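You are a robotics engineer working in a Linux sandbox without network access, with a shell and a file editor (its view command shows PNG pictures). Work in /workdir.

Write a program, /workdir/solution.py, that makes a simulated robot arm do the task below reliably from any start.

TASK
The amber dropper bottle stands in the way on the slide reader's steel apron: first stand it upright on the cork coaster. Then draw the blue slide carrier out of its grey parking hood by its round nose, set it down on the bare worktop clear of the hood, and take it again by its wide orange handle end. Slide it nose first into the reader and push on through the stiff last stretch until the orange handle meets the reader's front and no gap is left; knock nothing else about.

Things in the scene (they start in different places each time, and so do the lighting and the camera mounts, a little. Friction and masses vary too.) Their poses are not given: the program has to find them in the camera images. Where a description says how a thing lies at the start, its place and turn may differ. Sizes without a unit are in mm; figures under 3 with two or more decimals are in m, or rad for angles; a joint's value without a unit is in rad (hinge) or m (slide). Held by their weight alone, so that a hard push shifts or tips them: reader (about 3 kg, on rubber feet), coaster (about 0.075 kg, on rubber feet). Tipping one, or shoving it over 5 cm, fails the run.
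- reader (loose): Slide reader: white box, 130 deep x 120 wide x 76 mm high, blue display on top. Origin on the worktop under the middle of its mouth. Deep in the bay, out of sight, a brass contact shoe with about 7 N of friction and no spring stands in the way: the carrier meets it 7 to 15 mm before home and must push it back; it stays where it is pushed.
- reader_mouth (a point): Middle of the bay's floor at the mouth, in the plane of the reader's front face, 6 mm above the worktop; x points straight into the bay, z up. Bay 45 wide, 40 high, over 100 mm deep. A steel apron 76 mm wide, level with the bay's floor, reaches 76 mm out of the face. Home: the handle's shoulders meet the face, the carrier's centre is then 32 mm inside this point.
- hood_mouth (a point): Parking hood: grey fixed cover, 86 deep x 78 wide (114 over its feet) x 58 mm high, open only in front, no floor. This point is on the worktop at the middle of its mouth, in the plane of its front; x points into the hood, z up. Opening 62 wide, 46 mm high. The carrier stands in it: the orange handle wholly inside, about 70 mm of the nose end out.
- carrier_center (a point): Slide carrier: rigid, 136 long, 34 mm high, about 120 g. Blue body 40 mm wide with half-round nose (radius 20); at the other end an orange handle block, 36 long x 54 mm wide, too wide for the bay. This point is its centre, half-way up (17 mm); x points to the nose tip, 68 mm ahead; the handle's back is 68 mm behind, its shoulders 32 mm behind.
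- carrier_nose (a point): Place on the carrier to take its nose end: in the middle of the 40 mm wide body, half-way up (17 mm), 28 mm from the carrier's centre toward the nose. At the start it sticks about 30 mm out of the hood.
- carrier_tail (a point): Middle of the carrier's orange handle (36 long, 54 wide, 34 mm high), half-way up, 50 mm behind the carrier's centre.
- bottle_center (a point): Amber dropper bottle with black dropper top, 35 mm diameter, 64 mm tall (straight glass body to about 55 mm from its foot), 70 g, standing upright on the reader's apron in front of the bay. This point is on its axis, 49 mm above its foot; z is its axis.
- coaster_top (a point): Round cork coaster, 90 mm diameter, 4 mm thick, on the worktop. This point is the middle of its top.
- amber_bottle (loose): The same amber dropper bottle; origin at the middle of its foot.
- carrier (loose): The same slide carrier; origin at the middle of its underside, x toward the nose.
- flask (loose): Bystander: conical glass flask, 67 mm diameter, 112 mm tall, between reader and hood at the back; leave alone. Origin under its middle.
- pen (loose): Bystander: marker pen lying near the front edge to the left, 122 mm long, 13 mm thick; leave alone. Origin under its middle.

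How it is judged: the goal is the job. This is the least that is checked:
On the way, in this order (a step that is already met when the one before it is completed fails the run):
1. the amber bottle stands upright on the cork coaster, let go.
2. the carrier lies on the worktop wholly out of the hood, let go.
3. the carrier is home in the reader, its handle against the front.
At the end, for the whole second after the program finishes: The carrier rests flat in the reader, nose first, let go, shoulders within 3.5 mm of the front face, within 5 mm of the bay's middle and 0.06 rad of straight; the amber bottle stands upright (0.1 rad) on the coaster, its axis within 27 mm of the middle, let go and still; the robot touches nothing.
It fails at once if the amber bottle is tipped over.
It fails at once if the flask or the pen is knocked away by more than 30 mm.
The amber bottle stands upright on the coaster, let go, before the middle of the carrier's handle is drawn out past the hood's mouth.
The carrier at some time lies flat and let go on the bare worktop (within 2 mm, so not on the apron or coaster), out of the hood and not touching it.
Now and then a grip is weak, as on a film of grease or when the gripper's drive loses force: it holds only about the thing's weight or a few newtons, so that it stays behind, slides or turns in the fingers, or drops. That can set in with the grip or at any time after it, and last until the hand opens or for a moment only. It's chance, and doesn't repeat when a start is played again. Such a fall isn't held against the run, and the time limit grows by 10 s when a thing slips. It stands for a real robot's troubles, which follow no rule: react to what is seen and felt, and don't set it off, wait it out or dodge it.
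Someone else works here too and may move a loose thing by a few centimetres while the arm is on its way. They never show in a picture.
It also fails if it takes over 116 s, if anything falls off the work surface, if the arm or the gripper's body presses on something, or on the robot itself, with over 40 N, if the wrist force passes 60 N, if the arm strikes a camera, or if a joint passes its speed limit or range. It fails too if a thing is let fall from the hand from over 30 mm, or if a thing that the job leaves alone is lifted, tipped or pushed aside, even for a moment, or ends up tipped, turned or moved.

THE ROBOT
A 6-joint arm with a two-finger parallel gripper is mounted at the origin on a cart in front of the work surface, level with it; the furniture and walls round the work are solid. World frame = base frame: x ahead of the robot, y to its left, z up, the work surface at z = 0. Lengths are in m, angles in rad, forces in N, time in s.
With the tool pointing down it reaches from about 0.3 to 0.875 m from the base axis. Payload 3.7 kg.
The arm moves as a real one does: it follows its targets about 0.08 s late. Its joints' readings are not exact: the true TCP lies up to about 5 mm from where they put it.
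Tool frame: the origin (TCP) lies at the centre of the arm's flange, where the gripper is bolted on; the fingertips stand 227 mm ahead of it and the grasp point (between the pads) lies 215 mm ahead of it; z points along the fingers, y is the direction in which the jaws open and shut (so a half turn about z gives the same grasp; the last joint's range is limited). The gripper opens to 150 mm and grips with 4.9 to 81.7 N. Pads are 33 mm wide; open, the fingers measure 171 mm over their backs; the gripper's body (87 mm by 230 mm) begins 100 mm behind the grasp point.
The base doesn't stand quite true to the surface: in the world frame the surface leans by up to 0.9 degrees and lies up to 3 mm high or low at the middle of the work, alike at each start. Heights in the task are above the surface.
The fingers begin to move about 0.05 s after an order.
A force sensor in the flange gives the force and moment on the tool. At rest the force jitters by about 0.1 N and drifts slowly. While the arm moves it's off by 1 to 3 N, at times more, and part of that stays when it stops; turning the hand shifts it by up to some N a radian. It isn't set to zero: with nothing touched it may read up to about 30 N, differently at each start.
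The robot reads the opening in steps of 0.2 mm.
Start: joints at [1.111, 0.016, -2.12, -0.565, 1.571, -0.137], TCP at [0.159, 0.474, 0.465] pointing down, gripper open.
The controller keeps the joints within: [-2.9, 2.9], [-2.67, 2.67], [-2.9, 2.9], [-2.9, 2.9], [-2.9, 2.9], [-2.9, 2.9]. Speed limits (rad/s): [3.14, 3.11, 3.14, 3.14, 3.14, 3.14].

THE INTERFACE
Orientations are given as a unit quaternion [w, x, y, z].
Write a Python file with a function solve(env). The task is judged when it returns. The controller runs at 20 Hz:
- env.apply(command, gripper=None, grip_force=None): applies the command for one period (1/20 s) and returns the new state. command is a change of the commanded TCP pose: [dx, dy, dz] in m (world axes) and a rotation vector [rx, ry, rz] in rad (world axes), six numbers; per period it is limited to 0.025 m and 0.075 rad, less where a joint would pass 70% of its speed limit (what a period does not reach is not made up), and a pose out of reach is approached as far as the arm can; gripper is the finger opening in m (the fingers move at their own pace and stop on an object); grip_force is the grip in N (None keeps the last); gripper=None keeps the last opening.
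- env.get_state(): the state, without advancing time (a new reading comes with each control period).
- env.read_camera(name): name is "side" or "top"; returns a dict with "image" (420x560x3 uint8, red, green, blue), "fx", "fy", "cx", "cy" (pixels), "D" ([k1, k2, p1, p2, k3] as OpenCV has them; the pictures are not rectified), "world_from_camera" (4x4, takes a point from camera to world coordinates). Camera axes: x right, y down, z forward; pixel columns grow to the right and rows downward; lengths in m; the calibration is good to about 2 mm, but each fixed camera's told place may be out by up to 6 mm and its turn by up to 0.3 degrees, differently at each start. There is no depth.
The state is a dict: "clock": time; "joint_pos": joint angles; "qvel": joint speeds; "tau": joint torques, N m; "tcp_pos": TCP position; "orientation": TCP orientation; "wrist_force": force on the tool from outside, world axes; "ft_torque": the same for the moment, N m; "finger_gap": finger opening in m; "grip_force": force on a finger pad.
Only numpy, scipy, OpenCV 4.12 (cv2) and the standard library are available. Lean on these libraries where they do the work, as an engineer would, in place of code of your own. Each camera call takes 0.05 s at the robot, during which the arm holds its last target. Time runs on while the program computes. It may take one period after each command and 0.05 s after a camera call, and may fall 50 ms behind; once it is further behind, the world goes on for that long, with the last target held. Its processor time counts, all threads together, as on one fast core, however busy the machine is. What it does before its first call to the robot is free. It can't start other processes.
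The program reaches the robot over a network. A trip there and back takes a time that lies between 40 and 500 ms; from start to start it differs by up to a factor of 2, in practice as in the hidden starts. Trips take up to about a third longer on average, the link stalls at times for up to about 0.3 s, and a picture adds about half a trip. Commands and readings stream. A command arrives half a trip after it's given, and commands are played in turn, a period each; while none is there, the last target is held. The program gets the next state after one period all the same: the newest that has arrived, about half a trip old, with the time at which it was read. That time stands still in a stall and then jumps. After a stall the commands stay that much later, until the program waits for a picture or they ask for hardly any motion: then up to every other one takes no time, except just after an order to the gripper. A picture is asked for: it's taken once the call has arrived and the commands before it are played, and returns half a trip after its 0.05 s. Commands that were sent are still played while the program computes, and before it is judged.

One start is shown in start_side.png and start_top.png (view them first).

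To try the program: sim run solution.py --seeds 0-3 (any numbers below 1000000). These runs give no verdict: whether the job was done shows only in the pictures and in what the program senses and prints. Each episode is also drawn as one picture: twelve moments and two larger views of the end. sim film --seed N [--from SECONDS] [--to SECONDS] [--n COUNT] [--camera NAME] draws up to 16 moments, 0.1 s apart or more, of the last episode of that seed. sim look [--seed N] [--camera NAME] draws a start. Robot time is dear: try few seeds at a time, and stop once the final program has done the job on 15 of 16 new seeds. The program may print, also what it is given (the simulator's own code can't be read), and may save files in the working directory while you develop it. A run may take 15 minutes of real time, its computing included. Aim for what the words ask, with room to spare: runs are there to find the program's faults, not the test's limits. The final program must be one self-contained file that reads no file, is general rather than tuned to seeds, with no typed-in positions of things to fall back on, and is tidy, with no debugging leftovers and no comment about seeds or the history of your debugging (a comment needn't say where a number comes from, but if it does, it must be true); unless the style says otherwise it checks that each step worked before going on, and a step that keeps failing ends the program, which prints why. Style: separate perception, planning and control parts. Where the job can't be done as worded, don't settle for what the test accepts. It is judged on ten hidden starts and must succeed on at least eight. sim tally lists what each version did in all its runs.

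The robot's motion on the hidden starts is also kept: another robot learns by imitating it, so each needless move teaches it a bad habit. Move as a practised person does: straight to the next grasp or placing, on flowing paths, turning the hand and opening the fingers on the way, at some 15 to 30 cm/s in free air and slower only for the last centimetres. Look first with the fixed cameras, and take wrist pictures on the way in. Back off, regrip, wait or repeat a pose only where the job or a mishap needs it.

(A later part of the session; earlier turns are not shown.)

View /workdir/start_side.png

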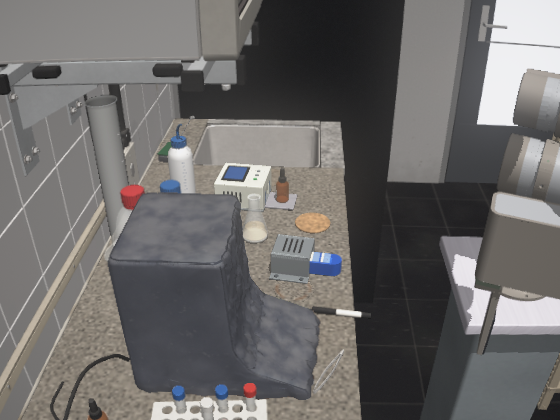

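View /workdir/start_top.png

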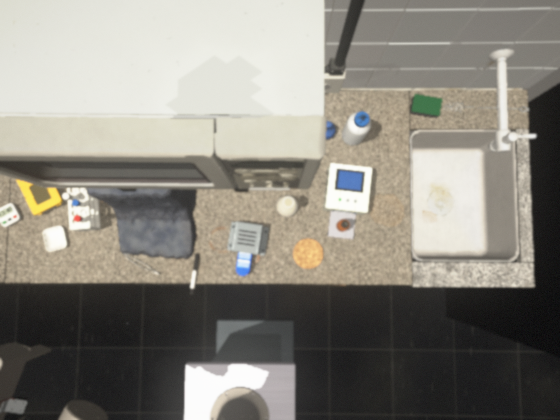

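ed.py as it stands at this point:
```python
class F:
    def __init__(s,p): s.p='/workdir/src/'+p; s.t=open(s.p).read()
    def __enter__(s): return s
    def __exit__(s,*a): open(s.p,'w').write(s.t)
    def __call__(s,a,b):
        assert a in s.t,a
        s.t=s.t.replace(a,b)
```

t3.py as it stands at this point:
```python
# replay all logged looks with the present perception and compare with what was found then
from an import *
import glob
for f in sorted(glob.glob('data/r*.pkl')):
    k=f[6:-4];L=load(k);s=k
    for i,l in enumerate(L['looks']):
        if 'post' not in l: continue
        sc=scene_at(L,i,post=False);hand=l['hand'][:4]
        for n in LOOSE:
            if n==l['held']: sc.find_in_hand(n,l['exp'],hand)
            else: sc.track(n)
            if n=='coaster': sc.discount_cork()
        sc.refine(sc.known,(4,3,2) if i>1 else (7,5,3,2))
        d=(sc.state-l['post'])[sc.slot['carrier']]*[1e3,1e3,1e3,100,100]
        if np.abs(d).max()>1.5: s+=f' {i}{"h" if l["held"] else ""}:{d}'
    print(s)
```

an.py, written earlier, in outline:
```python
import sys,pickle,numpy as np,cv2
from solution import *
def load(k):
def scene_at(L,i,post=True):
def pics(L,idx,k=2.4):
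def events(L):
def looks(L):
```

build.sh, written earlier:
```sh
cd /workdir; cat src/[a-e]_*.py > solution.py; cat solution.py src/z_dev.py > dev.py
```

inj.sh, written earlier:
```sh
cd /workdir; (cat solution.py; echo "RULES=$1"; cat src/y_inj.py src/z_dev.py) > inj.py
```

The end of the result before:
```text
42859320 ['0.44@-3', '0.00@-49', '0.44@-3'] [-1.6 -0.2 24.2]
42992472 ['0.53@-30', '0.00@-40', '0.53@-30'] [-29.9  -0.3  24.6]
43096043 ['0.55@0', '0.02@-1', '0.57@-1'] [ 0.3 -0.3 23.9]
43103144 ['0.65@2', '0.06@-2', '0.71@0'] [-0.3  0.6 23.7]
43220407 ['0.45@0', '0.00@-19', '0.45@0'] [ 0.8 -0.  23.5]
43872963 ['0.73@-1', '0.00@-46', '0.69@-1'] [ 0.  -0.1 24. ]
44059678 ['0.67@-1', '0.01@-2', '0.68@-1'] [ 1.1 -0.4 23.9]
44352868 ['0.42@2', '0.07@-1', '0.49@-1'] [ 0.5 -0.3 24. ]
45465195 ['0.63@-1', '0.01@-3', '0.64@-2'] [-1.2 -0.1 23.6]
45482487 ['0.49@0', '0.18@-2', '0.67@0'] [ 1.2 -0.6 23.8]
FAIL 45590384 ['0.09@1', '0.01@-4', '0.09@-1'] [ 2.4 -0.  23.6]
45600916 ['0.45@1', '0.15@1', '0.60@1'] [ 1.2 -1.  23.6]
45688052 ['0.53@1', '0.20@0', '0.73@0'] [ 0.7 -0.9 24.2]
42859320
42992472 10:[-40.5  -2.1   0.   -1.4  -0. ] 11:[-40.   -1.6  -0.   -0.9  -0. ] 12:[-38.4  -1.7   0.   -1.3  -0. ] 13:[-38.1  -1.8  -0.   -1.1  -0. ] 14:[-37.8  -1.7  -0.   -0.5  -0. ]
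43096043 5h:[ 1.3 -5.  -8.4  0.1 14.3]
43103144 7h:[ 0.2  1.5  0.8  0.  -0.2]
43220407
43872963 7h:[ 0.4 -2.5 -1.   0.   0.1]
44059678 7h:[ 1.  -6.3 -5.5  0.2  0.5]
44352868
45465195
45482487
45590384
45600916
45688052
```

```bash
cd /workdir && python3 - <<'E'
from ed import F
with F('b_perc.py') as r:
    r('''        if score < SEEN:
            self.find_near("carrier", shifted(reader, -0.06)[:2])
        else:
            self.place''','''        if score > SEEN / 3:        # the bottle may hide most of it
            self.place''')
    r('''        scores = self.match(MODELS[name], poses, places, ["hood"])
        which, i, j = np.unravel_index(scores.argmax(), scores.shape)
        slipped = scores.max() > scores[0, len(places) // 2, 0] + 0.03
''','''        slid = np.linalg.norm(places, axis=-1)
        scores = self.match(MODELS[name], poses, places, ["hood"]) - 3 * slid      # the lesser slip is likelier
        which, i, j = np.unravel_index(scores.argmax(), scores.shape)
        slipped = scores.max() > scores[0][slid < 0.005].max() + 0.03
''')
with F('e_job.py') as r:
    r('-0.0015 < ahead < 0.005','-0.0025 < ahead < 0.005')
E
sh build.sh; python3 t3.py; python3 - <<'E'
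from an import *
import glob
np.set_printoptions(precision=2)
for f in sorted(glob.glob('data/r*.pkl')):
    k=f[6:-4];L=load(k);s=k
    for i,l in enumerate(L['looks']):
        if 'post' not in l or not l['held']: continue
        sc=scene_at(L,i,post=False);hand=l['hand'][:4];n=l['held']
        sc.find_in_hand(n,l['exp'],hand);j=np.abs(sc[n]-l['exp']).max()>1e-9
        sc.refine(sc.known,(4,3,2))
        s+=' %s%d:%.1f%s'%(n[0],i,1e3*(to_worktop(l['exp'],UNDERSIDES[n])-to_worktop(sc[n],UNDERSIDES[n]))[:,2].max(),'*' if j else '')
    print(s)
E
```

```text
42859320
42992472 10:[-40.5  -2.1   0.   -1.4  -0. ] 11:[-40.   -1.6  -0.   -0.9  -0. ] 12:[-38.4  -1.7   0.   -1.3  -0. ] 13:[-38.1  -1.8  -0.   -1.1  -0. ] 14:[-37.8  -1.7  -0.   -0.5  -0. ]
43096043 5h:[ 1.3 -5.3 -8.3  0.2 14.5]
43103144
43220407
43872963 7h:[ 0.4 -2.5 -1.   0.   0.1]
44059678 7h:[ 0.4 -2.4 -2.3  0.1  0.2]
44352868
45465195
45482487
45590384
45600916
45688052
42859320 b2:2.1 c4:1.1 c6:19.3* c9:4.5* c10:0.3
42992472 b2:1.7 b3:-1.1 c5:1.3 c6:2.0 c8:-2.0 c9:0.2
43096043 b2:2.3 c4:1.0 c5:16.0* c7:-0.7 c8:0.4
43103144 b2:-0.4 b3:16.0* c5:1.4 c7:1.0 c8:0.6
43220407 b2:0.2 b3:15.9* c5:1.2 c8:3.0 c9:0.7
43872963 b2:-0.7 b3:16.0* c5:1.5 c7:1.5 c8:0.1
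44059678 b2:1.9 b3:16.0* c5:2.5 c7:4.4* c8:-0.8
44352868 b2:2.2 b3:16.0* c5:0.8 c7:1.9 c8:-0.3
45465195 b2:2.4 b4:2.8 c6:10.2* c8:-1.2 c9:0.3
45482487 b2:-0.2 b3:16.1* c5:1.3 c7:1.5 c8:0.3
45590384 b2:12.1* b3:-1.6 b4:16.0* c6:1.0 c8:1.4 c9:-0.4
45600916 b2:-0.3 b3:16.0* c5:1.4 c7:1.4 c8:17.6* c10:0.8 c11:0.5
45688052 b2:0.1 b3:16.1* c5:1.2 c7:0.6 c8:0.4
```

```bash
cd /workdir && cat > t4.py <<'E'
from an import *
import glob,solution
np.set_printoptions(precision=2)
m=Scene.match;last={}
def mm(self,*a,**k):
    last['s']=r=m(self,*a,**k);return r
Scene.match=mm
for f in sorted(glob.glob('data/r*.pkl')):
    k=f[6:-4];L=load(k);s=k
    for i,l in enumerate(L['looks']):
        if 'post' not in l or not l['held']: continue
        sc=scene_at(L,i,post=False);hand=l['hand'][:4];n=l['held'];sc.discount_cork()
        sc.find_in_hand(n,l['exp'],hand);j=np.abs(sc[n]-l['exp']).max()>1e-9
        S=last['s'][...,0];sl=np.abs(np.arange(S.shape[1])-S.shape[1]//2)*.002;S=S-3*sl;nom=S[0][sl<.005].max()
        sc.refine(sc.known,(4,3,2))
        s+=' | %s%d %.1f%s n%.2f %+.2f %+.2f'%(n[0],i,1e3*(to_worktop(l['exp'],UNDERSIDES[n])-to_worktop(sc[n],UNDERSIDES[n]))[:,2].max(),'*' if j else '',nom,S[1].max()-nom,S[2:].max()-nom)
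    print(s)
E
python3 t4.py
```

```text
42859320 | b2 2.1 n0.10 +0.01 -0.01 | c4 1.1 n0.41 -0.01 -0.00 | c6 19.3* n0.19 +0.09 +0.41 | c9 4.5* n0.41 +0.03 +0.03 | c10 0.3 n0.55 -0.04 -0.04
42992472 | b2 1.7 n0.05 -0.00 -0.02 | b3 -1.1 n-0.00 -0.02 -0.05 | c5 1.3 n0.40 -0.00 +0.00 | c6 2.0 n0.20 +0.00 -0.00 | c8 -2.0 n0.43 -0.05 -0.05 | c9 0.2 n0.71 -0.04 -0.03
43096043 | b2 2.3 n0.08 +0.01 -0.01 | c4 1.0 n0.47 -0.02 -0.00 | c5 16.0* n0.49 +0.04 +0.08 | c7 -0.7 n0.46 -0.06 -0.05 | c8 0.4 n0.58 -0.03 -0.04
43103144 | b2 -0.4 n0.06 -0.02 -0.05 | b3 -1.0 n0.06 -0.00 -0.00 | c5 1.4 n0.43 +0.02 +0.01 | c7 1.0 n0.58 +0.01 -0.03 | c8 0.6 n0.73 -0.03 -0.02
43220407 | b2 0.2 n0.04 -0.02 -0.05 | b3 -2.0 n0.04 +0.00 +0.00 | c5 1.2 n0.46 -0.01 -0.01 | c8 3.0 n0.43 +0.01 -0.00 | c9 0.7 n0.57 -0.03 -0.02
43872963 | b2 -0.7 n0.04 -0.02 -0.05 | b3 -0.6 n0.06 +0.00 +0.00 | c5 1.5 n0.47 +0.00 -0.00 | c7 1.5 n0.55 +0.00 -0.03 | c8 0.1 n0.55 -0.04 -0.05
44059678 | b2 1.9 n0.12 -0.01 -0.03 | b3 0.9 n0.08 +0.01 +0.02 | c5 2.5 n0.43 +0.03 +0.00 | c7 4.4* n0.53 +0.03 +0.03 | c8 -0.8 n0.60 -0.04 -0.05
44352868 | b2 2.2 n0.10 -0.00 -0.03 | b3 0.6 n0.10 +0.00 +0.00 | c5 0.9 n0.36 -0.02 -0.00 | c7 2.0 n0.41 +0.01 -0.00 | c8 -0.3 n0.59 -0.04 -0.05
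45465195 | b2 2.4 n0.03 +0.03 +0.00 | b4 2.8 n0.01 +0.02 +0.01 | c6 10.3* n0.64 +0.10 +0.17 | c8 -1.2 n0.45 -0.04 -0.04 | c9 0.3 n0.73 -0.03 -0.02
45482487 | b2 -0.2 n0.10 -0.02 -0.04 | b3 -0.5 n0.04 -0.00 -0.00 | c5 1.3 n0.46 -0.01 +0.00 | c7 1.5 n0.35 +0.01 +0.00 | c8 0.2 n0.60 -0.03 -0.03
45590384 | b2 12.1* n0.02 +0.07 +0.15 | b3 -1.6 n0.02 -0.02 -0.05 | b4 -0.3 n0.05 -0.00 -0.01 | c6 1.0 n0.46 -0.00 +0.00 | c8 1.5 n0.44 -0.01 -0.04 | c9 -0.4 n0.57 -0.06 -0.06
45600916 | b2 -0.3 n0.04 -0.02 -0.05 | b3 -1.4 n0.03 -0.00 +0.00 | c5 1.4 n0.42 -0.00 +0.01 | c7 1.4 n0.39 +0.01 -0.00 | c8 17.6* n0.40 +0.09 +0.23 | c10 0.8 n0.43 -0.01 -0.03 | c11 0.5 n0.59 -0.03 -0.01
45688052 | b2 0.1 n0.06 -0.02 -0.04 | b3 -1.3 n0.02 -0.01 -0.01 | c5 1.2 n0.42 -0.00 +0.00 | c7 0.6 n0.45 -0.03 -0.03 | c8 0.4 n0.60 -0.03 -0.02
```

```bash
cd /workdir && python3 - <<'E'
from ed import F
with F('b_perc.py') as r:
    r('scores[0][slid < 0.005].max() + 0.03','scores[0][slid < 0.005].max() + 0.05')
E
sh build.sh; sh inj.sh "{'42859320':(.054,18,400,.0004,5),'43872963':(.040,14,400,.0004,4.9),'42992472':(.054,75,400,.0004,4.9),'45590384':(.054,48,400,.0003,4.9)}"; sim run inj.py --seeds 3,6,8,9
```

```text
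seed 3: ran (40.63 s, 3.54 s of it while the program computed)
  peaks (forces smoothed over 0.04 s; joint_speed as a share of its limit): {'wrist_N': 22.03, 'joint_speed': 0.53}; upsets: ['coaster was moved 25 mm at 2.7 s']
  printed:
    log 45590384
    carry: the grip has lost its force
    move_bottle: the bottle is slipping in the fingers
    inject at 27.6917
    load_carrier: a gap is left between the handle and the reader
    Done: the bottle is on the coaster and the carrier is home.
seed 6: ran (38.39 s, 4.41 s of it while the program computed)
  peaks (forces smoothed over 0.04 s; joint_speed as a share of its limit): {'wrist_N': 13.48, 'joint_speed': 0.46}
  printed:
    log 43872963
    inject at 14.075
    unpark_carrier: the carrier is slipping in the fingers
    Done: the bottle is on the coaster and the carrier is home.
seed 8: ran (42.24 s, 3.9 s of it while the program computed)
  peaks (forces smoothed over 0.04 s; joint_speed as a share of its limit): {'wrist_N': 20.74, 'joint_speed': 0.59}; upsets: ['coaster was moved 16 mm at 3.4 s']
  printed:
    log 42992472
    unpark_carrier: the carrier is slipping in the fingers
    inject at 30.5083
    load_carrier: a gap is left between the handle and the reader
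    Done: the bottle is on the coaster and the carrier is home.
seed 9: ran (34.18 s, 3.96 s of it while the program computed)
  peaks (forces smoothed over 0.04 s; joint_speed as a share of its limit): {'wrist_N': 12.65, 'joint_speed': 0.49}; upsets: ['coaster was moved 22 mm at 3.6 s']
  printed:
    log 42859320
    inject at 20.55
    carry: the grip has lost its force
    load_carrier: the carrier is slipping in the fingers
    Done: the bottle is on the coaster and the carrier is home.
seed 3 drawn, picture: /workdir/pics/film_52_3.png
seed 6 drawn, picture: /workdir/pics/film_52_6.png
seed 8 drawn, picture: /workdir/pics/film_52_8.png
seed 9 drawn, picture: /workdir/pics/film_52_9.png
4 run
```

```bash
cd /workdir && python3 an.py 45590384 | cut -c1-190; echo; python3 an.py 42992472 | sed -n '12,80p'| cut -c1-190; echo;  python3 an.py 43872963 | sed -n '12,80p'| cut -c1-190
```

```text
follow      0.45- 4.14 [0:67] [ 526.7 -264.4  127.    -8.9] Fmax [ 2.3  2.1 -2.2] gap 66.0 grip 0.0 
look        4.14- 4.67 [67:67] [ 526.7 -264.4  127.    -8.9] Fmax [0. 0. 0.] gap 66.0 grip 0.0 
follow      4.67- 5.92 [67:88] [ 526.8 -259.6   41.9   -8.9] Fmax [ 2.1  1.7 -1.7] gap 66.0 grip 0.0 
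take        5.92- 6.47 [88:99] [ 526.8 -259.6   41.9   -8.9] Fmax [ 1.8  2.1 -1. ] gap 34.2 grip 15.3 
follow      6.47- 6.87 [99:107] [ 526.8 -259.6   56.6   -8.9] Fmax [ 1.8  1.7 -2. ] gap 34.0 grip 4.1 
follow      6.87- 7.27 [107:115] [ 526.8 -259.6   43.    -8.9] Fmax [ 1.8  2.7 16. ] gap 33.8 grip 8.1 
release     7.27- 7.47 [115:119] [ 526.8 -259.6   43.    -8.9] Fmax [ 3.   3.5 16. ] gap 34.2 grip 1.2 
look        7.47- 7.99 [119:119] [ 526.8 -259.6   43.    -8.9] Fmax [0. 0. 0.] gap 34.2 grip 1.2 
follow      7.99- 8.37 [119:123] [ 524.9 -259.6   42.1   -9. ] Fmax [ 1.9  0.6 -0.5] gap 66.0 grip 0.0 
take        8.37- 8.92 [123:134] [ 524.9 -259.6   42.1   -9. ] Fmax [ 1.8  1.7 -1.3] gap 34.0 grip 15.9 
follow      8.92- 9.17 [134:139] [ 524.9 -259.6   56.1   -9. ] Fmax [ 1.7  1.7 -2. ] gap 34.0 grip 15.0 
look        9.17- 9.43 [139:139] [ 524.9 -259.6   56.1   -9. ] Fmax [0. 0. 0.] gap 34.0 grip 15.0 
follow      9.43-10.39 [139:156] [ 473.7 -184.6   54.   -11.2] Fmax [ 2.3  2.3 -2.1] gap 34.0 grip 15.0 
look       10.39-10.66 [156:156] [ 473.7 -184.6   54.   -11.2] Fmax [0. 0. 0.] gap 34.0 grip 15.0 
follow     10.66-11.75 [156:175] [ 430.3 -121.1   41.5  -13.1] Fmax [ 2.6  1.5 -2.3] gap 34.0 grip 8.0 
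touch_down 11.75-12.45 [175:189] [ 430.3 -121.1   40.2  -13.1] Fmax [-1.7  1.6  8.5] gap 34.0 grip 8.0 
release    12.45-12.65 [189:193] [ 430.3 -121.1   40.2  -13.1] Fmax [-3.4  3.1 13.2] gap 34.3 grip 0.9 
follow     12.65-13.80 [193:216] [439.1  13.3  86.1 -16.3] Fmax [ 1.2 -2.5  2.4] gap 75.9 grip 0.0 
look       13.80-14.32 [216:216] [439.1  13.3  86.1 -16.3] Fmax [0. 0. 0.] gap 75.9 grip 0.0 
follow     14.32-15.53 [216:235] [438.9  13.4  21.  -16.4] Fmax [ 1.  -1.4  1.3] gap 75.9 grip 0.0 
take       15.53-16.13 [235:247] [438.9  13.4  21.  -16.4] Fmax [ 1.7 -0.6  0.8] gap 40.0 grip 22.0 
follow     16.13-16.38 [247:252] [438.9  13.4  25.  -16.4] Fmax [ 1.6 -0.8 -0.9] gap 40.0 grip 22.0 
slide      16.38-17.43 [252:273] [354.4  28.2  30.9 -16.4] Fmax [-1.9  1.3 -2.9] gap 40.0 grip 22.0 
look       17.43-17.70 [273:273] [354.4  28.2  30.9 -16.4] Fmax [0. 0. 0.] gap 40.0 grip 22.0 
follow     17.70-21.23 [273:331] [ 429.  -286.8   22.5 -173.5] Fmax [ 3.3  3.9 -4. ] gap 40.0 grip 8.0 
touch_down 21.23-21.43 [331:335] [ 429.  -286.8   23.8 -173.5] Fmax [-1.   0.4  3.6] gap 40.0 grip 8.0 
release    21.43-21.62 [335:339] [ 429.  -286.8   23.8 -173.5] Fmax [-1.3  1.4  6.8] gap 40.2 grip 0.0 
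look       21.62-22.15 [339:339] [ 429.  -286.8   23.8 -173.5] Fmax [0. 0. 0.] gap 40.2 grip 0.0 
follow     22.15-23.30 [339:358] [ 415.1 -372.4   20.9 -173.7] Fmax [ 1.4  1.3 -1.9] gap 75.9 grip 0.0 
take       23.30-23.75 [358:367] [ 415.1 -372.4   20.9 -173.7] Fmax [ 0.7 -0.9 -1.8] gap 54.0 grip 22.4 
follow     23.75-24.20 [367:376] [ 417.6 -350.2   38.6 -199.3] Fmax [-1.  -1.6 -4.2] gap 54.0 grip 22.0 
look       24.20-24.46 [376:376] [ 417.6 -350.2   38.6 -199.3] Fmax [0. 0. 0.] gap 54.0 grip 22.0 
follow     24.46-26.25 [376:405] [ 430.1 -242.7   30.  -323.1] Fmax [ 2.8  2.5 -4.1] gap 54.0 grip 22.0 
look       26.25-26.77 [405:405] [ 430.1 -242.7   30.  -323.1] Fmax [0. 0. 0.] gap 54.0 grip 22.0 
slide      26.77-29.24 [405:442] [ 530.9 -251.5   30.  -323.1] Fmax [-1.1  0.7  1.8] gap 54.3 grip 0.0 0.027290984530441986
release    29.24-29.44 [442:446] [ 530.9 -251.5   30.  -323.1] Fmax [-1.  -0.6  2. ] gap 54.5 grip 0.0 
follow     29.44-30.64 [446:470] [ 431.5 -204.4  140.  -323.1] Fmax [ 1.3 -1.4  2.8] gap 75.9 grip 0.0 
look       30.64-31.17 [470:470] [ 431.5 -204.4  140.  -323.1] Fmax [0. 0. 0.] gap 75.9 grip 0.0 
follow     31.17-31.98 [470:483] [ 447.3 -244.7   77.4 -323.5] Fmax [-0.8  1.2  3.2] gap 75.9 grip 0.0 
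look       31.98-32.50 [483:483] [ 447.3 -244.7   77.4 -323.5] Fmax [0. 0. 0.] gap 75.9 grip 0.0 
follow     32.50-33.52 [483:500] [ 447.4 -244.8   27.4 -323.6] Fmax [-1.1 -1.1  3. ] gap 75.9 grip 0.0 
take       33.52-33.98 [500:509] [ 447.4 -244.8   27.4 -323.6] Fmax [-0.6  0.5  1.2] gap 54.0 grip 22.6 
follow     33.98-34.17 [509:513] [ 447.4 -244.8   28.9 -323.6] Fmax [-0.6 -0.3  1.2] gap 54.0 grip 21.9 
slide      34.17-37.12 [513:572] [ 547.8 -253.8   28.9 -323.6] Fmax [-10.    2.1   4.1] gap 54.0 grip 22.0 0.008857906783829472
release    37.12-37.33 [572:576] [ 547.8 -253.8   28.9 -323.6] Fmax [-17.5   4.8  12.1] gap 54.3 grip 3.1 
follow     37.33-38.52 [576:600] [ 448.  -207.6  140.  -323.6] Fmax [ 2.4 -1.4  2. ] gap 75.9 grip 0.0 
look       38.52-39.06 [600:600] [ 448.  -207.6  140.  -323.6] Fmax [0. 0. 0.] gap 75.9 grip 0.0 
1 t=4.7 2 reader [-0.1  4.8 -0.3] coaster [-12.7  26.3] bottle [0.1 4.9] carrier [0.3 4.6 0.2] hand [ 0.  -0.5  2.1 -0.1]
2 t=8.0 2 reader [-0.2  0.6 -0.3] coaster [-0.1  0.7] bottle [-1.9 -0. ] carrier [-0.1  0.7  0.8] hand [ 0.3 -0.2  1.8 -0.3]
3 t=9.4 1 reader [-0.  -0.2 -0.1] coaster [-0.1 -0.2] bottle(held) [-0.1  0.  -0.5  0.  -0.4] carrier [-0.  -0.2  0.1] hand [ 0.   0.1 -1.1 -0.1]
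4 t=10.7 1 reader [-0.   0.2 -0.1] coaster [-0.   0.2] bottle(held) [ 0.4 -0.   0.8 -0.   1.9] carrier [ 0.   0.2 -0. ] hand [-0.  -0.1  1.1  0. ]
5 t=14.3 2 reader [-0.2  0.1  0.6] coaster [-0.2  0.1] bottle [ 1.  -0.3] carrier [-0.2  0.1 -1.3] hand [ 0.3  0.1  1.4 -0.5]
6 t=17.7 1 reader [ 0.2 -0.1 -0.2] coaster [ 0.3 -0.1] bottle [ 0.4 -0.1] carrier(held) [-0.6 -0.1 -0.9 -0.1  1.8] hand [-0.7 -0.1  0.7  0.7]
7 t=22.1 2 reader [0.1 0.  0. ] coaster [0.2 0. ] bottle [ 0.2 -0.2] carrier [ 0.4  0.8 -1.8] hand [-0.6  0.1  1.9  0.5]
8 t=24.5 1 reader [0.  0.1 0.1] coaster [0.1 0.1] bottle [0.1 0.1] carrier(held) [ -0.2  -0.   -0.1   1.3 -14. ] hand [-0.2 -0.2  1.8 -0.3]
9 t=26.8 2 reader [0.1 0.2 0.3] coaster [0.  0.2] bottle [0.  0.2] carrier(held) [  1.4  -0.2   1.4  -1.2 -10.7] hand [-0.2  0.1  1.1 -2.4]
10 t=31.2 2 reader [0.  0.1 0.6] coaster [-0.1  0.2] bottle [-0.1  0.1] carrier [-84.8   6.8  -4.1] hand [ 0.3 -0.   1.6 -3.3]
11 t=32.5 2 reader [ 0.   0.  -0.6] coaster [-0.  0.] bottle [-0.   0.1] carrier [ 0.1 -0.2 -1.1] hand [ 0.1  0.  -0.9 -0.6]
12 t=39.1 2 reader [-0.2 -0.1  1.7] coaster [-0.1  0.1] bottle [-0.1  0.1] carrier [-2.3  0.8  7.8] hand [ 0.7 -0.   1.7 -1.9]
final shoulders [ 0.2 -0.6 24.5] 0.9275758954876423 bottle [ 1.4 -0.7]

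follow     10.53-11.93 [163:191] [570.6  53.7  91.8  -7.5] Fmax [ 1.5 -2.5  3. ] gap 75.9 grip 0.0 
look       11.93-12.43 [191:191] [570.6  53.7  91.8  -7.5] Fmax [0. 0. 0.] gap 75.9 grip 0.0 
follow     12.43-13.49 [191:210] [570.4  54.3  26.8  -7.4] Fmax [ 1.8 -1.6 -0.9] gap 75.9 grip 0.0 
take       13.49-14.09 [210:222] [570.4  54.3  26.8  -7.4] Fmax [ 1.  -1.6  0.6] gap 40.0 grip 22.0 
follow     14.09-14.34 [222:227] [570.4  54.3  30.8  -7.4] Fmax [ 0.9 -0.6 -1.1] gap 40.0 grip 22.0 
slide      14.34-15.34 [227:247] [492.1  59.3  36.8  -7.4] Fmax [ 1.4 -1.2 -2.4] gap 40.0 grip 19.3 
look       15.34-15.59 [247:247] [492.1  59.3  36.8  -7.4] Fmax [0. 0. 0.] gap 40.0 grip 19.3 
look       15.59-16.48 [247:247] [492.1  59.3  36.8  -7.4] Fmax [0. 0. 0.] gap 40.0 grip 19.3 
follow     16.48-17.45 [247:253] [492.1  59.3  30.   -7.4] Fmax [ 0.4 -0.3 -1.5] gap 40.0 grip 8.0 
release    17.45-17.65 [253:257] [492.1  59.3  30.   -7.4] Fmax [-1.  -1.   1.2] gap 40.7 grip 0.0 
look       17.65-18.14 [257:257] [492.1  59.3  30.   -7.4] Fmax [0. 0. 0.] gap 40.7 grip 0.0 
follow     18.14-19.07 [257:272] [490.1  59.5  20.8  -7.6] Fmax [-1.  -1.3  1.3] gap 75.9 grip 0.0 
take       19.07-19.68 [272:284] [490.1  59.5  20.8  -7.6] Fmax [-1.1 -0.7  1.4] gap 40.0 grip 22.0 
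follow     19.68-22.10 [284:329] [ 415.9 -107.5   22.5 -138.5] Fmax [-3.7  6.2  4.9] gap 40.0 grip 8.0 
touch_down 22.10-22.75 [329:342] [ 415.9 -107.5   21.3 -138.5] Fmax [-0.9  1.4  6.2] gap 40.0 grip 8.0 
release    22.75-22.95 [342:346] [ 415.9 -107.5   21.3 -138.5] Fmax [-2.3  2.2 12.2] gap 40.7 grip 0.0 
look       22.95-23.45 [346:346] [ 415.9 -107.5   21.3 -138.5] Fmax [0. 0. 0.] gap 40.7 grip 0.0 
follow     23.45-24.58 [346:365] [ 432.5 -192.1   20.9 -138.5] Fmax [0.9 2.  1.4] gap 75.9 grip 0.0 
take       24.58-25.03 [365:374] [ 432.5 -192.1   20.9 -138.5] Fmax [0.5 1.7 2.4] gap 54.0 grip 22.0 
follow     25.03-25.83 [374:390] [ 420.1 -235.    37.4 -183.6] Fmax [1.4 3.1 4.2] gap 54.0 grip 22.0 
look       25.83-26.08 [390:390] [ 420.1 -235.    37.4 -183.6] Fmax [0. 0. 0.] gap 54.0 grip 22.0 
follow     26.08-27.27 [390:408] [ 413.7 -289.    38.2 -254.3] Fmax [-1.9  4.  -0.6] gap 54.0 grip 22.0 
look       27.27-27.52 [408:408] [ 413.7 -289.    38.2 -254.3] Fmax [0. 0. 0.] gap 54.0 grip 22.0 
follow     27.52-28.77 [408:427] [ 446.4 -295.5   30.  -313.8] Fmax [-2.   5.4 -1.9] gap 54.0 grip 22.0 
look       28.77-29.27 [427:427] [ 446.4 -295.5   30.  -313.8] Fmax [0. 0. 0.] gap 54.0 grip 22.0 
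slide      29.27-31.51 [427:465] [ 549.8 -295.1   30.  -313.8] Fmax [ 1.3 -1.2  1.6] gap 54.3 grip 0.0 0.027415688151573248
release    31.51-31.71 [465:469] [ 549.8 -295.1   30.  -313.8] Fmax [0.9 0.7 1.5] gap 55.0 grip 0.0 
follow     31.71-32.91 [469:493] [ 452.9 -243.1  140.  -313.8] Fmax [ 1.7 -1.6  2.6] gap 75.9 grip 0.0 
look       32.91-33.41 [493:493] [ 452.9 -243.1  140.  -313.8] Fmax [0. 0. 0.] gap 75.9 grip 0.0 
follow     33.41-34.19 [493:507] [ 488.2 -295.3   77.5 -314.1] Fmax [0.7 1.1 3.2] gap 75.9 grip 0.0 
look       34.19-34.69 [507:507] [ 488.2 -295.3   77.5 -314.1] Fmax [0. 0. 0.] gap 75.9 grip 0.0 
follow     34.69-35.63 [507:524] [ 488.3 -295.3   27.6 -314.4] Fmax [0.8 1.  2.7] gap 75.9 grip 0.0 
take       35.63-36.08 [524:533] [ 488.3 -295.3   27.6 -314.4] Fmax [0.5 0.4 1.4] gap 54.0 grip 22.0 
follow     36.08-36.28 [533:537] [ 488.3 -295.3   29.1 -314.4] Fmax [0.5 0.3 1.5] gap 54.0 grip 22.0 
slide      36.28-38.83 [537:588] [ 566.1 -295.    29.1 -314.4] Fmax [-12.    1.8   5.2] gap 54.0 grip 22.0 0.008451956238335279
release    38.83-39.03 [588:592] [ 566.1 -295.    29.1 -314.4] Fmax [-17.7   3.9  10.1] gap 54.7 grip 0.0 
follow     39.03-40.23 [592:616] [ 468.6 -244.2  140.  -314.4] Fmax [ 1.3 -1.5 -2.9] gap 75.9 grip 0.0 
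look       40.23-40.73 [616:616] [ 468.6 -244.2  140.  -314.4] Fmax [0. 0. 0.] gap 75.9 grip 0.0 
1 t=4.9 2 reader [1.8 5.6 0.5] coaster [11.  18.5] bottle [2.  5.7] carrier [1.7 5.3 0.8] hand [-0.3 -0.7  1.5  0.1]
2 t=7.3 1 reader [ 0.3 -0.5 -0. ] coaster [ 0.2 -0.6] bottle(held) [-0.6  0.1 -1.6  0.  -1.7] carrier [ 0.2 -0.5  0.7] hand [-0.1  0.1 -1.   0. ]
3 t=8.6 1 reader [ 0.2  0.5 -0.3] coaster [0.3 0.5] bottle(held) [ 0.4 -0.   1.1  0.   2.9] carrier [0.3 0.5 0.4] hand [-0.3 -0.2  1.4  0.3]
4 t=12.4 2 reader [-0.2  0.6  0.3] coaster [-0.2  0.5] bottle [ 1.6 -0.8] carrier [-0.2  0.6  0.9] hand [ 0.1  0.   1.6 -0.9]
5 t=15.6 1 reader [-0.3 -0.   0.6] coaster [-0.5 -0. ] bottle [-0.2 -0.1] carrier(held) [  3.5  -0.1  -4.5  -0.7 -88.8] hand [ 0.7 -0.2  0.9 -0.7]
6 t=16.5 2 reader [0.2 0.2 0.2] coaster [0.2 0.2] bottle [ 0.2 -0.2] carrier(held) [ 0.7 -0.  -0.5 -0.5  3.1] hand [-0.3 -0.1  1.  -2.1]
7 t=18.1 2 reader [0.1 0.1 0.2] coaster [0.1 0.1] bottle [ 0.1 -0.1] carrier [ 2.3 -0.1 -1.9] hand [-0.4  0.3  0.5 -1.7]
8 t=23.4 2 reader [-0.2  0.  -0.1] coaster [-0.2  0.1] bottle [-0.1  0. ] carrier [0.6 0.9 0.1] hand [ 0.1 -0.4  0.6 -0. ]
9 t=26.1 1 reader [-0.   0.1  0. ] coaster [-0.   0.1] bottle [-0.  0.] carrier(held) [ 0.4 -0.  -0.3  0.6 -3.4] hand [ 0.  -0.2  1.4 -0.2]
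10 t=27.5 1 reader [-0.1  0.2 -0.3] coaster [-0.   0.2] bottle [-0.   0.1] carrier(held) [ 0.5 -0.1  1.3  0.3 -3.3] hand [ 0.  -0.3  2.8 -0. ]
11 t=29.3 2 reader [0.1 0.1 0. ] coaster [0.  0.1] bottle [0. 0.] carrier(held) [-1.1 -0.1  0.1  0.3 -8.4] hand [-0.  -0.   0.6 -1. ]
12 t=33.4 2 reader [-0.1 -0.1  0.8] coaster [-0.1  0.1] bottle [-0.  0.] carrier [-61.4  -0.4  -2.6] hand [ 0.4 -0.1  1.3 -0.9]
13 t=34.7 2 reader [ 0.   0.1 -0.6] coaster [-0.  0.] bottle [-0.  0.] carrier [ 0.1 -0.1 -3. ] hand [-0.  -0.2 -0.2 -0.2]
14 t=40.7 2 reader [-0.1 -0.2  1.2] coaster [-0.   0.1] bottle [-0.  0.] carrier [-3.   0.   6.9] hand [ 0.3 -0.1  1.3 -1.3]
final shoulders [-0.1 -0.1 24.9] -0.24446257980992314 bottle [ 2.  -2.3]

follow     10.20-11.30 [154:176] [447.4  54.3  86.1  -6.6] Fmax [ 1.8 -2.5  2.4] gap 75.9 grip 0.0 
look       11.30-11.91 [176:176] [447.4  54.3  86.1  -6.6] Fmax [0. 0. 0.] gap 75.9 grip 0.0 
follow     11.91-13.03 [176:195] [447.   54.9  21.   -6.7] Fmax [1.2 1.2 1.4] gap 75.9 grip 0.0 
take       13.03-13.68 [195:208] [447.   54.9  21.   -6.7] Fmax [ 0.8 -0.7 -0.6] gap 40.0 grip 21.9 
follow     13.68-13.93 [208:213] [447.   54.9  25.   -6.7] Fmax [ 0.9 -0.3 -0.8] gap 40.0 grip 21.9 
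slide      13.93-14.97 [213:234] [362.1  61.8  31.   -6.7] Fmax [-1.1  1.3 -2.1] gap 40.4 grip 0.0 
look       14.97-15.57 [234:234] [362.1  61.8  31.   -6.7] Fmax [0. 0. 0.] gap 40.4 grip 0.0 
follow     15.57-16.43 [234:238] [362.1  61.8  31.   -6.7] Fmax [0.4 0.6 0.7] gap 40.4 grip 0.0 
release    16.43-16.62 [238:242] [362.1  61.8  31.   -6.7] Fmax [0.5 0.7 0.8] gap 40.4 grip 0.0 
look       16.62-17.29 [242:242] [362.1  61.8  31.   -6.7] Fmax [0. 0. 0.] gap 40.4 grip 0.0 
follow     17.29-18.59 [242:259] [430.2  57.8  20.9  -7.2] Fmax [-2.2 -0.9  1.1] gap 75.9 grip 0.0 
take       18.59-19.24 [259:272] [430.2  57.8  20.9  -7.2] Fmax [-0.9  0.6  0.5] gap 40.0 grip 21.9 
follow     19.24-19.49 [272:277] [430.2  57.8  24.9  -7.2] Fmax [-2.2  0.6  7.2] gap 40.0 grip 21.9 
slide      19.49-20.39 [277:295] [362.1  63.4  30.9  -7.2] Fmax [ 1.8  0.8 -3.6] gap 40.0 grip 21.9 
look       20.39-20.70 [295:295] [362.1  63.4  30.9  -7.2] Fmax [0. 0. 0.] gap 40.0 grip 21.9 
follow     20.70-24.21 [295:346] [ 417.3 -238.5   22.5 -138.1] Fmax [-6.1 -2.6 -4.2] gap 40.0 grip 8.0 
touch_down 24.21-24.81 [346:358] [ 417.3 -238.5   21.9 -138.1] Fmax [-2.5  1.3  8.4] gap 40.0 grip 8.0 
release    24.81-25.01 [358:362] [ 417.3 -238.5   21.9 -138.1] Fmax [-2.4  2.1 13.9] gap 40.0 grip 8.0 
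look       25.01-25.61 [362:362] [ 417.3 -238.5   21.9 -138.1] Fmax [0. 0. 0.] gap 40.0 grip 8.0 
follow     25.61-26.74 [362:381] [ 434.  -323.6   20.8 -138.4] Fmax [-1.5  1.6  2.3] gap 75.9 grip 0.0 
take       26.74-27.24 [381:391] [ 434.  -323.6   20.8 -138.4] Fmax [-1.3  1.1  2.4] gap 54.0 grip 22.0 
follow     27.24-27.49 [391:396] [ 434.  -323.6   34.8 -138.4] Fmax [-1.4  1.   2.7] gap 54.0 grip 22.0 
look       27.49-27.79 [396:396] [ 434.  -323.6   34.8 -138.4] Fmax [0. 0. 0.] gap 54.0 grip 22.0 
follow     27.79-30.17 [396:436] [ 401.3 -221.7   30.  -332.3] Fmax [-7.5  2.3 -1.4] gap 54.0 grip 22.0 
look       30.17-30.77 [436:436] [ 401.3 -221.7   30.  -332.3] Fmax [0. 0. 0.] gap 54.0 grip 22.0 
slide      30.77-34.85 [436:504] [ 520.1 -243.2   30.  -332.3] Fmax [-10.6   2.9   2.5] gap 54.0 grip 22.0 0.010018728317052972
release    34.85-35.05 [504:508] [ 520.1 -243.2   30.  -332.3] Fmax [-14.1   3.    3. ] gap 54.0 grip 22.0 
follow     35.05-36.25 [508:532] [ 420.5 -196.6  140.  -332.3] Fmax [-1.3  1.3  2.7] gap 75.9 grip 0.0 
look       36.25-36.85 [532:532] [ 420.5 -196.6  140.  -332.3] Fmax [0. 0. 0.] gap 75.9 grip 0.0 
1 t=4.7 2 reader [0.3 2.3 0.4] coaster [0.4 2.3] bottle [0.5 2.4] carrier [0.5 2.2 0.8] hand [-0.  -0.2  2.9 -1. ]
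2 t=7.1 1 reader [-0.  -0.2 -0.2] coaster [-0.1 -0.2] bottle(held) [-1.1  0.  -0.9  0.  -6.4] carrier [-0.  -0.3 -0.2] hand [ 0.1  0.1 -0.5 -0.2]
3 t=8.3 1 reader [ 0.1  0.4 -0.2] coaster [0.1 0.5] bottle(held) [ 0.2 -0.   0.8 -0.   2. ] carrier [ 0.2  0.5 -0.6] hand [-0.2 -0.3  1.9  0.2]
4 t=11.9 2 reader [-0.3  0.6  0.8] coaster [-0.4  0.6] bottle [ 1.1 -0.6] carrier [-0.5  0.6 -0.6] hand [ 0.5 -0.2  2.4 -1.4]
5 t=15.6 2 reader [-0.2  0.1  0.2] coaster [-0.3  0. ] bottle [-0.4 -0.1] carrier(held) [-32.2  -0.1 -10.8   0.2  -1.9] hand [ 0.4 -0.1  1.2 -0.9]
6 t=17.3 2 reader [-0.   0.1  0.1] coaster [0.  0.1] bottle [-0.  0.] carrier [36.  -2.  -5.1] hand [ 0.1 -0.1  1.3 -0.5]
7 t=20.7 1 reader [-0.2  0.   0.3] coaster [-0.3  0. ] bottle [-0.3  0. ] carrier(held) [-1.1 -0.1 -1.  -0.9  4.2] hand [ 0.7 -0.2  1.2 -0.8]
8 t=25.6 2 reader [0.  0.1 0.3] coaster [-0.   0.1] bottle [0. 0.] carrier [ 0.2  1.4 -2.8] hand [-0.2 -0.1  1.9 -1.3]
9 t=27.8 1 reader [ 0.1 -0.1  0.2] coaster [ 0.  -0.1] bottle [ 0.  -0.1] carrier(held) [  3.9  -0.   -1.8  -1.8 -12. ] hand [-0.   0.1 -0.8  0.1]
10 t=30.8 2 reader [0.1 0.2 0.1] coaster [0.1 0.2] bottle [0.1 0.1] carrier(held) [-2.7 -0.1  0.6 -0.4 -7. ] hand [-0.2 -0.2  1.4 -1.3]
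11 t=36.9 2 reader [-0.1  0.1  1.5] coaster [-0.   0.1] bottle [-0.   0.1] carrier [-2.  -0.1  1.5] hand [ 0.1 -0.2  2.7 -2. ]
final shoulders [ 0.2 -0.5 23.7] 0.008603561291398165 bottle [ 1.4 -1.5]
```

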